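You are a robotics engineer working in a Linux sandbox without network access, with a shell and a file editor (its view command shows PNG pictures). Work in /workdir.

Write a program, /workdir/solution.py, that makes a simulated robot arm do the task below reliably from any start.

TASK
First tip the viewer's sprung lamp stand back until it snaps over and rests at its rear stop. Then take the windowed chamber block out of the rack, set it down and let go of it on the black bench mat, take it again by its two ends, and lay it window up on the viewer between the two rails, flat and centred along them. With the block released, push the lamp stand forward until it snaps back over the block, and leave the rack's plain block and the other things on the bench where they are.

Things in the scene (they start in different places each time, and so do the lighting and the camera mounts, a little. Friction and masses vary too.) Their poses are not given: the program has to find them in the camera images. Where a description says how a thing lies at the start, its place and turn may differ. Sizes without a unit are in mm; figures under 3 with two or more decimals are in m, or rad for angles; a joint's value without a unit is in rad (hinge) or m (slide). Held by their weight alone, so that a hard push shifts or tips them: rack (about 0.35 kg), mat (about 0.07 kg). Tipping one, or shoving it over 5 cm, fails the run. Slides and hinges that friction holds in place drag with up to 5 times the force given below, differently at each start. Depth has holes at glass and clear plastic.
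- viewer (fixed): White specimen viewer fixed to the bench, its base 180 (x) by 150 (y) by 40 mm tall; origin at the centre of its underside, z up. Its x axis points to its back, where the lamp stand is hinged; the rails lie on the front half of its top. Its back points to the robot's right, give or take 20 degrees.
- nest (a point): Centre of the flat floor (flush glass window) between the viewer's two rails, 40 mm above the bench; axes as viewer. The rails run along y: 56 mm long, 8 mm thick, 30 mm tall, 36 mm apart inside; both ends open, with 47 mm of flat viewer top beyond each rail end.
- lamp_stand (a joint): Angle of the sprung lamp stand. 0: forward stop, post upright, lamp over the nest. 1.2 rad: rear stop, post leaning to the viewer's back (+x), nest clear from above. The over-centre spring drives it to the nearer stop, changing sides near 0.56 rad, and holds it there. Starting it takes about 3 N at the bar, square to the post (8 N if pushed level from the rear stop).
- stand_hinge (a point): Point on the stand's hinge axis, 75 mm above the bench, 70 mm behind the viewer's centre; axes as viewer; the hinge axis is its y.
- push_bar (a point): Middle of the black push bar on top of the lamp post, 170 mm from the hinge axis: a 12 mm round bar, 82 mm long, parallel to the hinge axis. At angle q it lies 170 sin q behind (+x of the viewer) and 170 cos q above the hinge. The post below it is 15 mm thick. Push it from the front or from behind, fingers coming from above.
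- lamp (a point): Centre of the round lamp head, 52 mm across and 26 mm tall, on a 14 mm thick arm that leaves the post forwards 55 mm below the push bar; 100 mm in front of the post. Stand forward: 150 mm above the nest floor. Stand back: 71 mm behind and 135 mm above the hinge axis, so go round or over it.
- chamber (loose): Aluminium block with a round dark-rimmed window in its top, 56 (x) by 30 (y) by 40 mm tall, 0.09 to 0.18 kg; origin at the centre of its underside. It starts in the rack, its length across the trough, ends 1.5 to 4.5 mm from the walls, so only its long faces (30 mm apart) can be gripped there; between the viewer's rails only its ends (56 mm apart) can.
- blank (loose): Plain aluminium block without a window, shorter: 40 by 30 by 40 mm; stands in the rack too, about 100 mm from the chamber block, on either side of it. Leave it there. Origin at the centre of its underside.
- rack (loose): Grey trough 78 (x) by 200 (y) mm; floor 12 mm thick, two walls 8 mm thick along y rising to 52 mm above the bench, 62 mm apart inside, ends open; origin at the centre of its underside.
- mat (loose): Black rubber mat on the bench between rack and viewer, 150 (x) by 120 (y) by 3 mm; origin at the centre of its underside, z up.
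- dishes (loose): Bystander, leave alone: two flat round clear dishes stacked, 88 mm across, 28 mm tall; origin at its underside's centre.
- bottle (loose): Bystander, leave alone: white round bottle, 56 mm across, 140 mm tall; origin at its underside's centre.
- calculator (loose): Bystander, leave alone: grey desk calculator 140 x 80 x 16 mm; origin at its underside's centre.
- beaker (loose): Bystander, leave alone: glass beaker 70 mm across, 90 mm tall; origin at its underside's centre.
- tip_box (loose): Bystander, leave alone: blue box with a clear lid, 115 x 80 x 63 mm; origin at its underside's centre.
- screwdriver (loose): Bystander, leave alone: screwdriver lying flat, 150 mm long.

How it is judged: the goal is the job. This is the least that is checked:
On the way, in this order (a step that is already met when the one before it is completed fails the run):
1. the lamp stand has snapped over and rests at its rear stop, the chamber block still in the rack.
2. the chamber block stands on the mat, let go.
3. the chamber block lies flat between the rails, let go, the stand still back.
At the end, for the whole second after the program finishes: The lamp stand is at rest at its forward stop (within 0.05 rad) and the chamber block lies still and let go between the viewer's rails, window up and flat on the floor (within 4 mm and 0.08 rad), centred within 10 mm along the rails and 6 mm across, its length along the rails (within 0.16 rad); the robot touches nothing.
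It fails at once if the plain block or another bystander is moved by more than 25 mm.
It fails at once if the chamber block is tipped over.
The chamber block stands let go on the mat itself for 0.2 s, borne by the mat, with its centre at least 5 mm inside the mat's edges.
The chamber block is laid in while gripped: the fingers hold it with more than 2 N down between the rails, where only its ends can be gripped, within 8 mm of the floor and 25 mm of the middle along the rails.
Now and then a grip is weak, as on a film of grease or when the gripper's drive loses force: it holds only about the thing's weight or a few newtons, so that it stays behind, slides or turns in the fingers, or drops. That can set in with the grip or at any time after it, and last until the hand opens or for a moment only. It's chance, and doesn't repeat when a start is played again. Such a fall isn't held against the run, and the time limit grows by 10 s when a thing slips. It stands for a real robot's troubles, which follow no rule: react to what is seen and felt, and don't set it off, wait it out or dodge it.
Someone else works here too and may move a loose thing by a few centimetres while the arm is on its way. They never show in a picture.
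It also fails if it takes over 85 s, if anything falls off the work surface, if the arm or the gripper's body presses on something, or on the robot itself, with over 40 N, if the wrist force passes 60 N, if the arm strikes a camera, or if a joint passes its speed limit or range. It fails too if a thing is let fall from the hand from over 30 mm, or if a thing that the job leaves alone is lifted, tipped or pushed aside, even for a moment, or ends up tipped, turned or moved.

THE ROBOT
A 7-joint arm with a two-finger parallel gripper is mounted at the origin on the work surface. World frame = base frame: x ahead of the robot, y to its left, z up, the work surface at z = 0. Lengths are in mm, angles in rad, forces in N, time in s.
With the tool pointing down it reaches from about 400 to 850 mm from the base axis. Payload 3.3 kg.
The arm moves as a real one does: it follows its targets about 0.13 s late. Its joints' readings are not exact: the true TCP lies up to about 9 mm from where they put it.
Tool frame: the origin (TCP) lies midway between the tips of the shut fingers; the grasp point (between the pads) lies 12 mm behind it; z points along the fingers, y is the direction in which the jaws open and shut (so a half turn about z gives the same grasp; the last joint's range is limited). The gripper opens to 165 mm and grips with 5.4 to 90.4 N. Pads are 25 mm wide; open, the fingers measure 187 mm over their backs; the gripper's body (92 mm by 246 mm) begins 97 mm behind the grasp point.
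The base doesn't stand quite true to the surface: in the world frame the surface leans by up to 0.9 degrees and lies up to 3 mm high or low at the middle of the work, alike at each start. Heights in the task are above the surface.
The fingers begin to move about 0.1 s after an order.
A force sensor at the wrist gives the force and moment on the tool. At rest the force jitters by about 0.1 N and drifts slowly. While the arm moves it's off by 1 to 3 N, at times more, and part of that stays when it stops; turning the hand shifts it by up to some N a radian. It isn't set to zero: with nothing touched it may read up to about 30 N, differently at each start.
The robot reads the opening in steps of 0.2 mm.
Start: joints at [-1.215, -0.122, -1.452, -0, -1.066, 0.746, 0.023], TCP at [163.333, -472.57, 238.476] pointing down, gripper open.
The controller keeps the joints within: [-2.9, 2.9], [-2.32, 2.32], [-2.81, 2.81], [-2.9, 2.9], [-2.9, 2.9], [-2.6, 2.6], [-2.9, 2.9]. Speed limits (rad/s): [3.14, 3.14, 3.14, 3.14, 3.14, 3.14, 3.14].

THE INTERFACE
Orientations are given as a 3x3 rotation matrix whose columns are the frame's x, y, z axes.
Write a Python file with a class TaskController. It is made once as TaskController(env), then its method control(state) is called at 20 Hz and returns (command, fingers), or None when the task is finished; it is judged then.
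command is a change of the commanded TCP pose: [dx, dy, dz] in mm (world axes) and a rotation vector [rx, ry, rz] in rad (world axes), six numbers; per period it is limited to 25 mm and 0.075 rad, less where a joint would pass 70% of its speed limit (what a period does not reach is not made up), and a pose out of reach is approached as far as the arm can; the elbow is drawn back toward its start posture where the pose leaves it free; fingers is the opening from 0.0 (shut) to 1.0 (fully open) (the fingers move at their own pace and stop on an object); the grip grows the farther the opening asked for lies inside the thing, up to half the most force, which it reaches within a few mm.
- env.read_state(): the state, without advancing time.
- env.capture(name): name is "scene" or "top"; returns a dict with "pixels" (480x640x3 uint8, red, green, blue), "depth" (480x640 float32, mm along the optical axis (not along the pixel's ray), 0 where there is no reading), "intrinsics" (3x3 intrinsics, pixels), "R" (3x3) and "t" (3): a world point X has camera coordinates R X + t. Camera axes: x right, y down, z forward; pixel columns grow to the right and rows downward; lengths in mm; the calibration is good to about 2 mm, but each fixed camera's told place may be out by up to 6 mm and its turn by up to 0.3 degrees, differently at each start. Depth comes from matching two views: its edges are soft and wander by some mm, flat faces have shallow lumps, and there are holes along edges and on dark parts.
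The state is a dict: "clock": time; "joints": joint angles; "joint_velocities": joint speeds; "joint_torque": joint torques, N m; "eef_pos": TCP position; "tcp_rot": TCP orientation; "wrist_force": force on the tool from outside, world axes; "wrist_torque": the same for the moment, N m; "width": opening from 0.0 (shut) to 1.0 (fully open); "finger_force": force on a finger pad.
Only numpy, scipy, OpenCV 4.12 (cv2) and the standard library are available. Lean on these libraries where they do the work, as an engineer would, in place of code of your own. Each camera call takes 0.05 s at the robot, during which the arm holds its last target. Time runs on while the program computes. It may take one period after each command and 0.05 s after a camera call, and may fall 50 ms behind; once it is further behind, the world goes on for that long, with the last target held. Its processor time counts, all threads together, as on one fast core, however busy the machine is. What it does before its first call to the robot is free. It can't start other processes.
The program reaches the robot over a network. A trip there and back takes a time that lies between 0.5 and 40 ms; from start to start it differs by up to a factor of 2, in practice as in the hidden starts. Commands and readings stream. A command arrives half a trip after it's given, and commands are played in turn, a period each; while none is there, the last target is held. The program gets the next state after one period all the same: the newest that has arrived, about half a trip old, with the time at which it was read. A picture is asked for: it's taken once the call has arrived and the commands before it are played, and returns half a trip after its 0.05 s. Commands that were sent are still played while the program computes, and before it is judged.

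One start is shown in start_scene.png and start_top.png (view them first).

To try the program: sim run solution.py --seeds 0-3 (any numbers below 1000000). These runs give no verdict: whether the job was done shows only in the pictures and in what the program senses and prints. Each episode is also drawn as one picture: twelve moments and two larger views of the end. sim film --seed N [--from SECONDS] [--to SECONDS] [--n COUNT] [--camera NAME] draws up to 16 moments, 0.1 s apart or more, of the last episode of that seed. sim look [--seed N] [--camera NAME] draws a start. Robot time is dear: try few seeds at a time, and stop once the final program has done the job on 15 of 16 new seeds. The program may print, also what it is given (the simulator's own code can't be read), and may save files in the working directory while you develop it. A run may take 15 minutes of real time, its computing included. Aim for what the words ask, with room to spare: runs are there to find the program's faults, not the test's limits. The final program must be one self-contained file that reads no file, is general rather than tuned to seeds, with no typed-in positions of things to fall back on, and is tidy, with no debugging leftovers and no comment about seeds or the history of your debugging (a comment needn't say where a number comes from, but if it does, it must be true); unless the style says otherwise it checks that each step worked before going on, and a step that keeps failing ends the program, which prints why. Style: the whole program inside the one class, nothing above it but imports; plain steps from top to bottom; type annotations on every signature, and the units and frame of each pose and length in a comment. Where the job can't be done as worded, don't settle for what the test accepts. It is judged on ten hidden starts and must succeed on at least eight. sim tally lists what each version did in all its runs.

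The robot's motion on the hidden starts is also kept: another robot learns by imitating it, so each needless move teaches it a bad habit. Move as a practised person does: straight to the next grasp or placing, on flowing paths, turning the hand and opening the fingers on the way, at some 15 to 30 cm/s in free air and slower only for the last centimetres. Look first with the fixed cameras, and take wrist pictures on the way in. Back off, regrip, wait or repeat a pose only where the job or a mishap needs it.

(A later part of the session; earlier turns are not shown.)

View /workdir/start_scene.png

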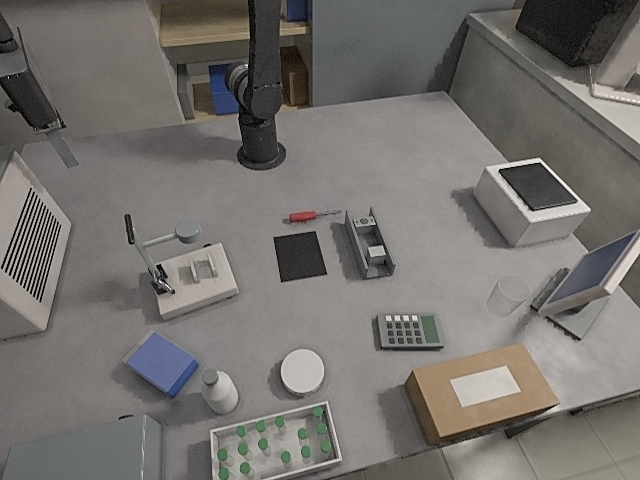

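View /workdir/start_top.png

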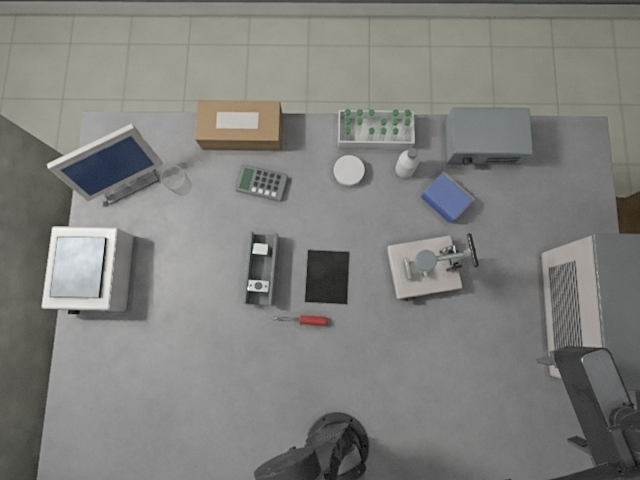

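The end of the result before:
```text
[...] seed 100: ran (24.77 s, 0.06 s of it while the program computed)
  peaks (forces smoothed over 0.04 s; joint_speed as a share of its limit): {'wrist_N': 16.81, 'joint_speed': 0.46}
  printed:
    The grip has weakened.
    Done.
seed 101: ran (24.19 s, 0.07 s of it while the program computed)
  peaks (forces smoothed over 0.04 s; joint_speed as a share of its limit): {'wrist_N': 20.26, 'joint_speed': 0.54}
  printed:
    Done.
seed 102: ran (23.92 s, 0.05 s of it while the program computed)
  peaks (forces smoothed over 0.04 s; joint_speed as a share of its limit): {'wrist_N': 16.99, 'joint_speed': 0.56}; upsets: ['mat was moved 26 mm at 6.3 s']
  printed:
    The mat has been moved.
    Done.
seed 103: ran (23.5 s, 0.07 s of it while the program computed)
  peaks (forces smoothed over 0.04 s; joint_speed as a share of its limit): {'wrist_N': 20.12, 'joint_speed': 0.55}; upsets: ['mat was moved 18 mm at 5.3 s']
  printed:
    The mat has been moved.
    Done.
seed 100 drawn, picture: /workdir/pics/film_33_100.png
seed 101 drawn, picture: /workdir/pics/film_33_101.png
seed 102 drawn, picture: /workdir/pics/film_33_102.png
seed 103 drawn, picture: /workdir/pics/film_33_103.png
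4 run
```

```bash
cd /workdir; sim film --seed 101 --from 2.4 --to 3.9 --n 12; sim film --seed 101 --from 21.8 --to 24.2 --n 12; ls -t pics | head -2
```

View /workdir/pics/film_33_101.png

```text
picture: /workdir/pics/part_2_101.png
picture: /workdir/pics/part_3_101.png
part_3_101.png
part_2_101.png
```

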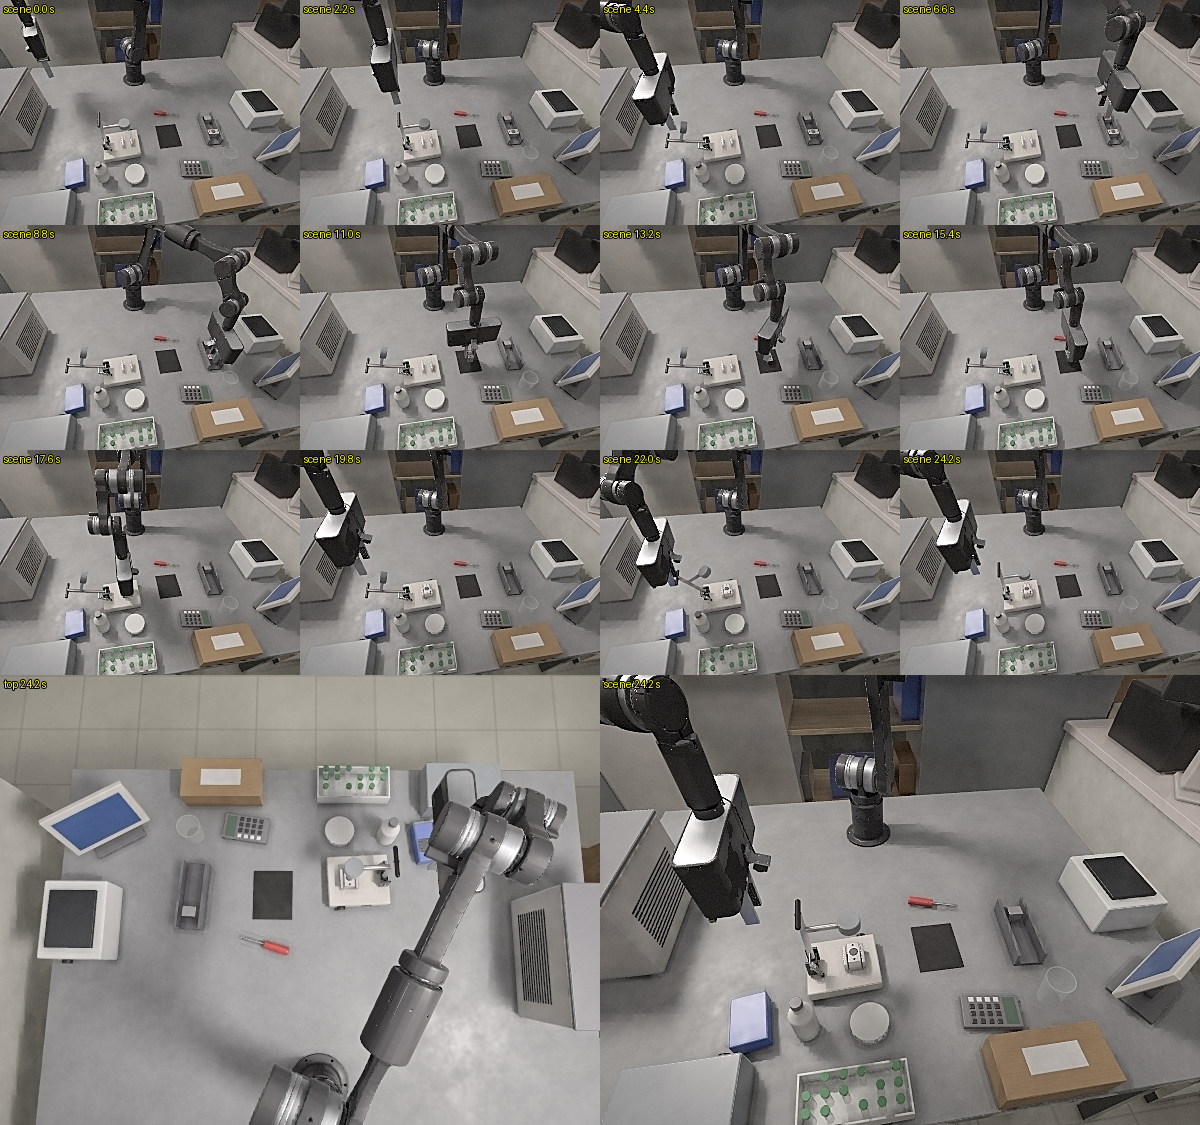

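View /workdir/pics/part_2_101.png

View /workdir/pics/part_3_101.png

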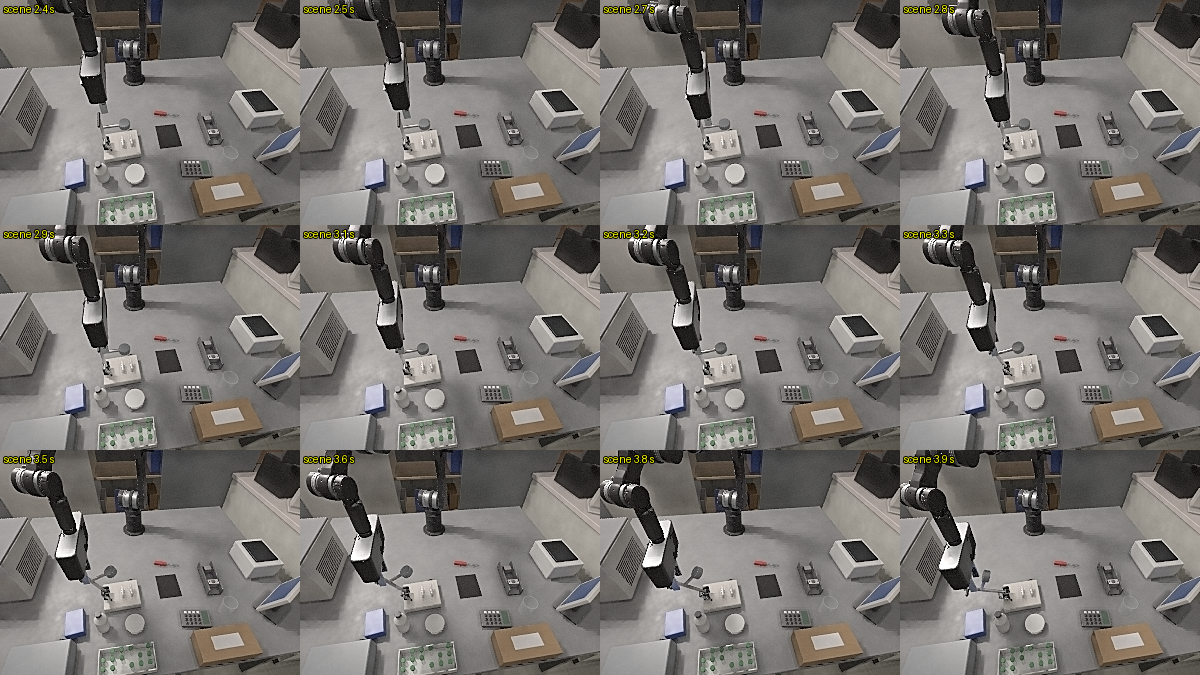

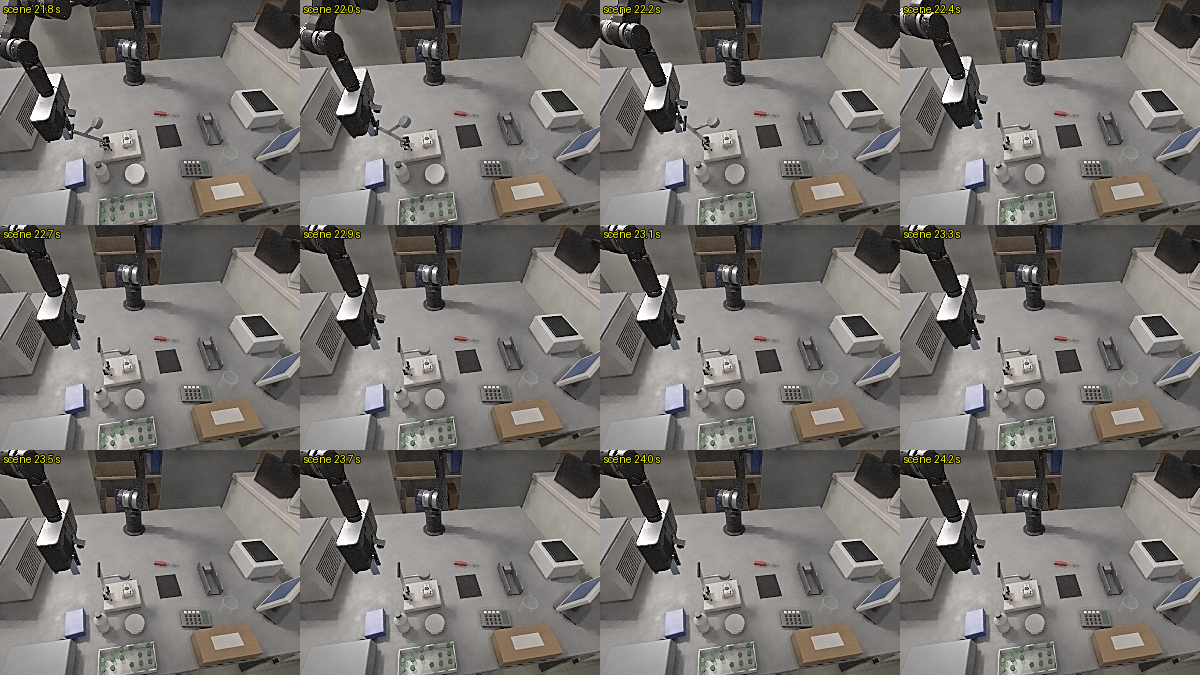

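```bash
cd /workdir; sim run solution.py --seeds 104-109 | grep -v drawn
```

```text
seed 104: ran (23.42 s, 0.06 s of it while the program computed)
  peaks (forces smoothed over 0.04 s; joint_speed as a share of its limit): {'wrist_N': 18.32, 'joint_speed': 0.55}
  printed:
    Done.
seed 105: ran (23.85 s, 0.07 s of it while the program computed)
  peaks (forces smoothed over 0.04 s; joint_speed as a share of its limit): {'wrist_N': 14.22, 'joint_speed': 0.56}; upsets: ['mat was moved 29 mm at 7.2 s']
  printed:
    The mat has been moved.
    Done.
seed 106: ran (24.48 s, 0.06 s of it while the program computed)
  peaks (forces smoothed over 0.04 s; joint_speed as a share of its limit): {'wrist_N': 17.25, 'joint_speed': 0.54}
  printed:
    The grip has weakened.
    Done.
seed 107: ran (23.44 s, 0.07 s of it while the program computed)
  peaks (forces smoothed over 0.04 s; joint_speed as a share of its limit): {'wrist_N': 16.84, 'joint_speed': 0.55}
  printed:
    Done.
seed 108: ran (23.97 s, 0.05 s of it while the program computed)
  peaks (forces smoothed over 0.04 s; joint_speed as a share of its limit): {'wrist_N': 17.09, 'joint_speed': 0.55}; upsets: ['mat was moved 27 mm at 6.2 s']
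  printed:
    The mat has been moved.
    Done.
seed 109: ran (23.07 s, 0.05 s of it while the program computed)
  peaks (forces smoothed over 0.04 s; joint_speed as a share of its limit): {'wrist_N': 18.48, 'joint_speed': 0.55}
  printed:
    Done.
6 run
```

```bash
cd /workdir; sim run solution.py --seeds 110-115 | grep -v drawn; sim tally | tail -9; python3 - <<'E'
import cv2,glob,numpy as np
ims=[]
for s in range(100,116):
    im=cv2.imread(sorted(glob.glob('pics/film_*_%d.png'%s))[-1])[675:,600:]
    im=cv2.resize(im[150:370,130:470],None,fx=1.4,fy=1.4,interpolation=cv2.INTER_CUBIC);cv2.putText(im,str(s),(5,20),0,.7,(0,255,255),2);ims.append(im)
cv2.imwrite('dev/o.png',np.vstack([np.hstack(ims[i:i+4]) for i in range(0,16,4)]))
E
```

View /workdir/dev/o.png

```text
seed 110: ran (23.95 s, 0.07 s of it while the program computed)
  peaks (forces smoothed over 0.04 s; joint_speed as a share of its limit): {'wrist_N': 14.07, 'joint_speed': 0.56}
  printed:
    Done.
seed 111: ran (23.44 s, 0.06 s of it while the program computed)
  peaks (forces smoothed over 0.04 s; joint_speed as a share of its limit): {'wrist_N': 16.71, 'joint_speed': 0.56}
  printed:
    Done.
seed 112: ran (23.44 s, 0.07 s of it while the program computed)
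  peaks (forces smoothed over 0.04 s; joint_speed as a share of its limit): {'wrist_N': 21.99, 'joint_speed': 0.58}
  printed:
    Done.
seed 113: ran (23.84 s, 0.07 s of it while the program computed)
  peaks (forces smoothed over 0.04 s; joint_speed as a share of its limit): {'wrist_N': 15.45, 'joint_speed': 0.59}
  printed:
    Done.
seed 114: ran (24.28 s, 0.06 s of it while the program computed)
  peaks (forces smoothed over 0.04 s; joint_speed as a share of its limit): {'wrist_N': 15.73, 'joint_speed': 0.55}
  printed:
    Done.
seed 115: ran (23.42 s, 0.06 s of it while the program computed)
  peaks (forces smoothed over 0.04 s; joint_speed as a share of its limit): {'wrist_N': 15.27, 'joint_speed': 0.55}
  printed:
    Done.
6 run
version 3, dev/exp.py: 1 runs, on seeds 0; peak wrist force 3 N, highest fall 0 mm, largest shift of a thing to be left alone 0 mm
version 4, dev/run.py: 1 runs, on seeds 0; peak wrist force 33 N, highest fall 0 mm, largest shift of a thing to be left alone 1 mm
version 5, dev/run.py: 3 runs, on seeds 0-2; peak wrist force 19 N, highest fall 0 mm, largest shift of a thing to be left alone 2 mm
version 6, dev/run.py: 5 runs, on seeds 0,3-6; peak wrist force 22 N, highest fall 0 mm, largest shift of a thing to be left alone 0 mm
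version 7, dev/run.py: 4 runs, on seeds 10-13; peak wrist force 23 N, highest fall 0 mm, largest shift of a thing to be left alone 0 mm
version 8, dev/run.py: 3 runs, on seeds 10,12-13; peak wrist force 61 N, highest fall 57 mm, largest shift of a thing to be left alone 1 mm
version 9, dev/run.py: 3 runs, on seeds 10,12-13; peak wrist force 23 N, highest fall 5 mm, largest shift of a thing to be left alone 1 mm
version 10, dev/run.py: 1 runs, on seeds 14; peak wrist force 17 N, highest fall 14 mm, largest shift of a thing to be left alone 1 mm
version 11, solution.py as it stands: 16 runs, on seeds 100-115; peak wrist force 22 N, highest fall 0 mm, largest shift of a thing to be left alone 1 mm
```

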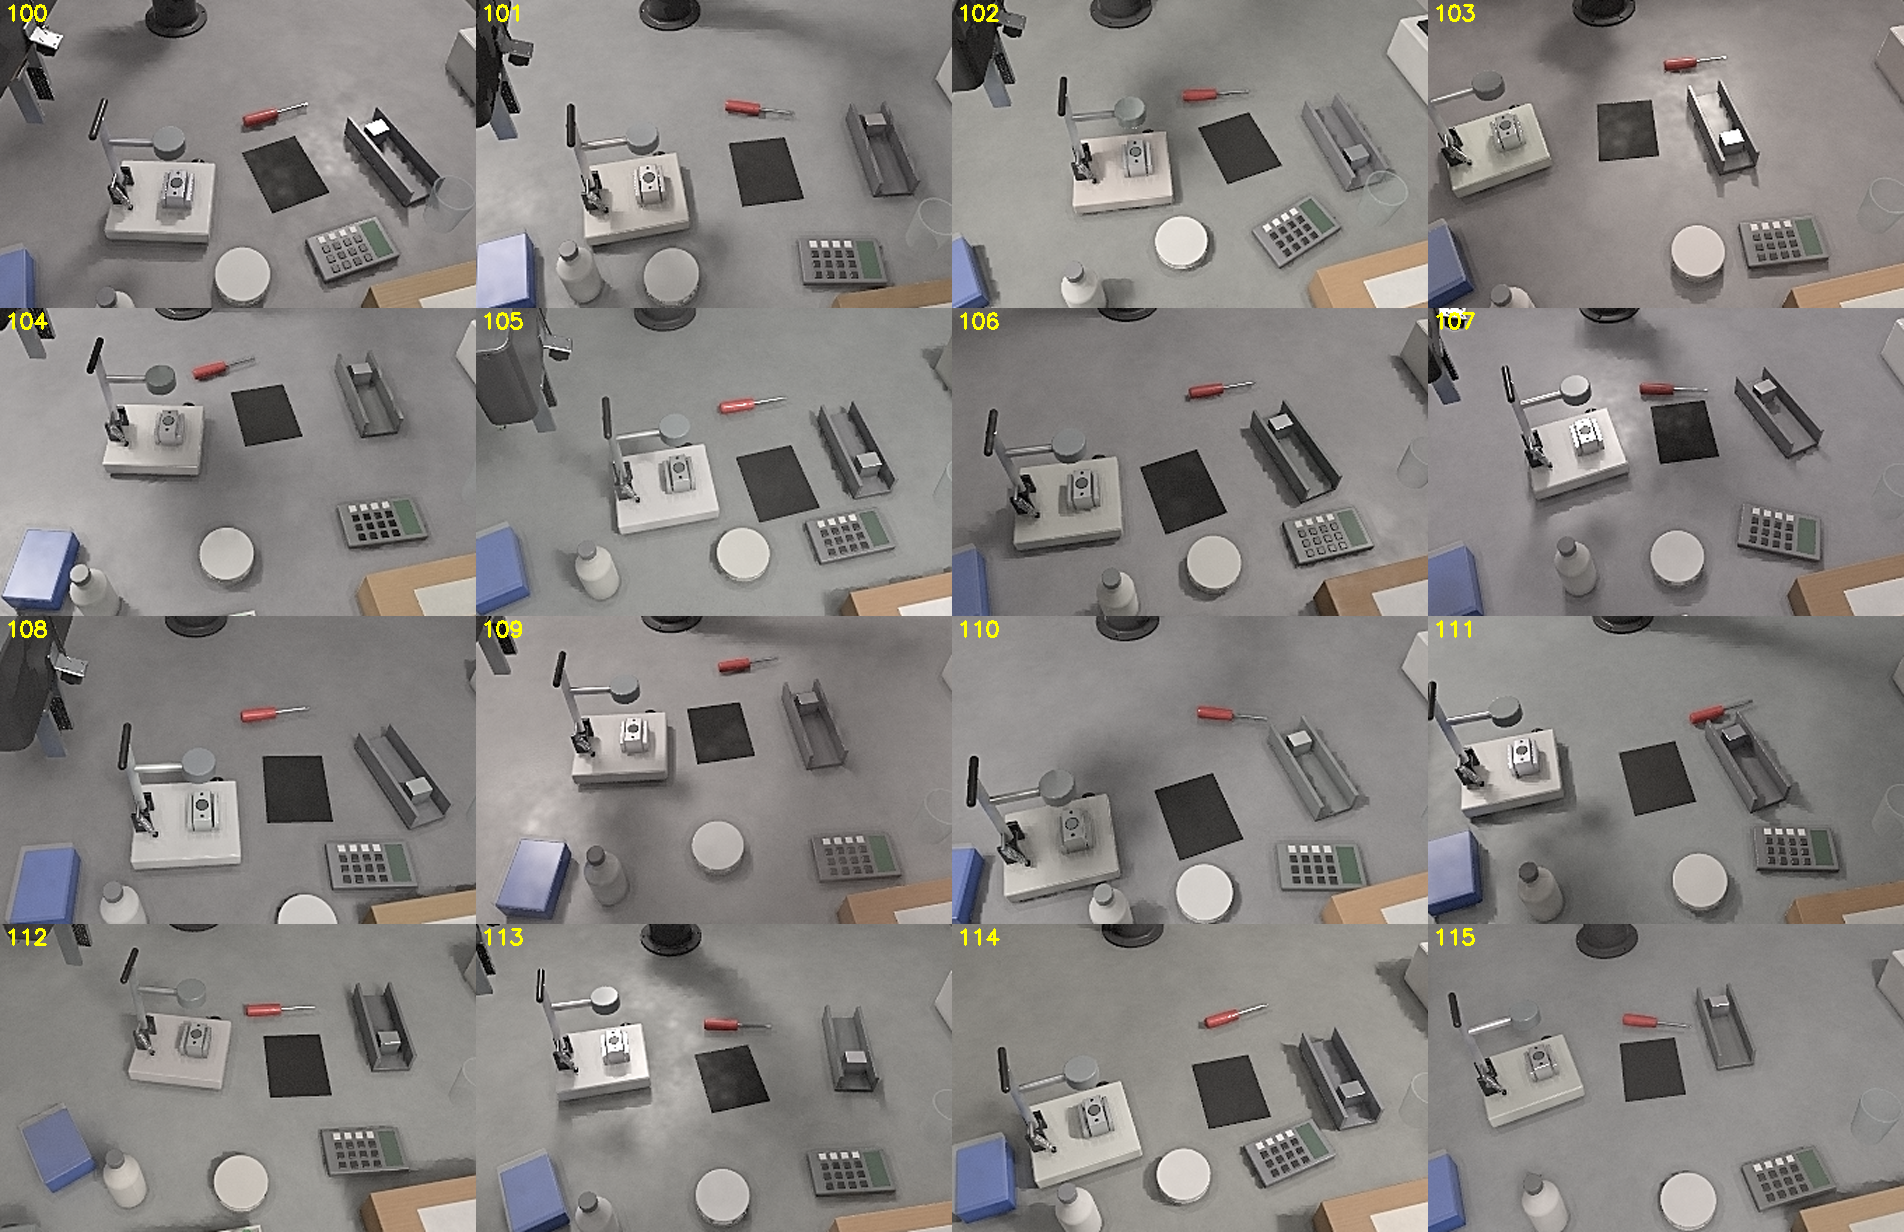

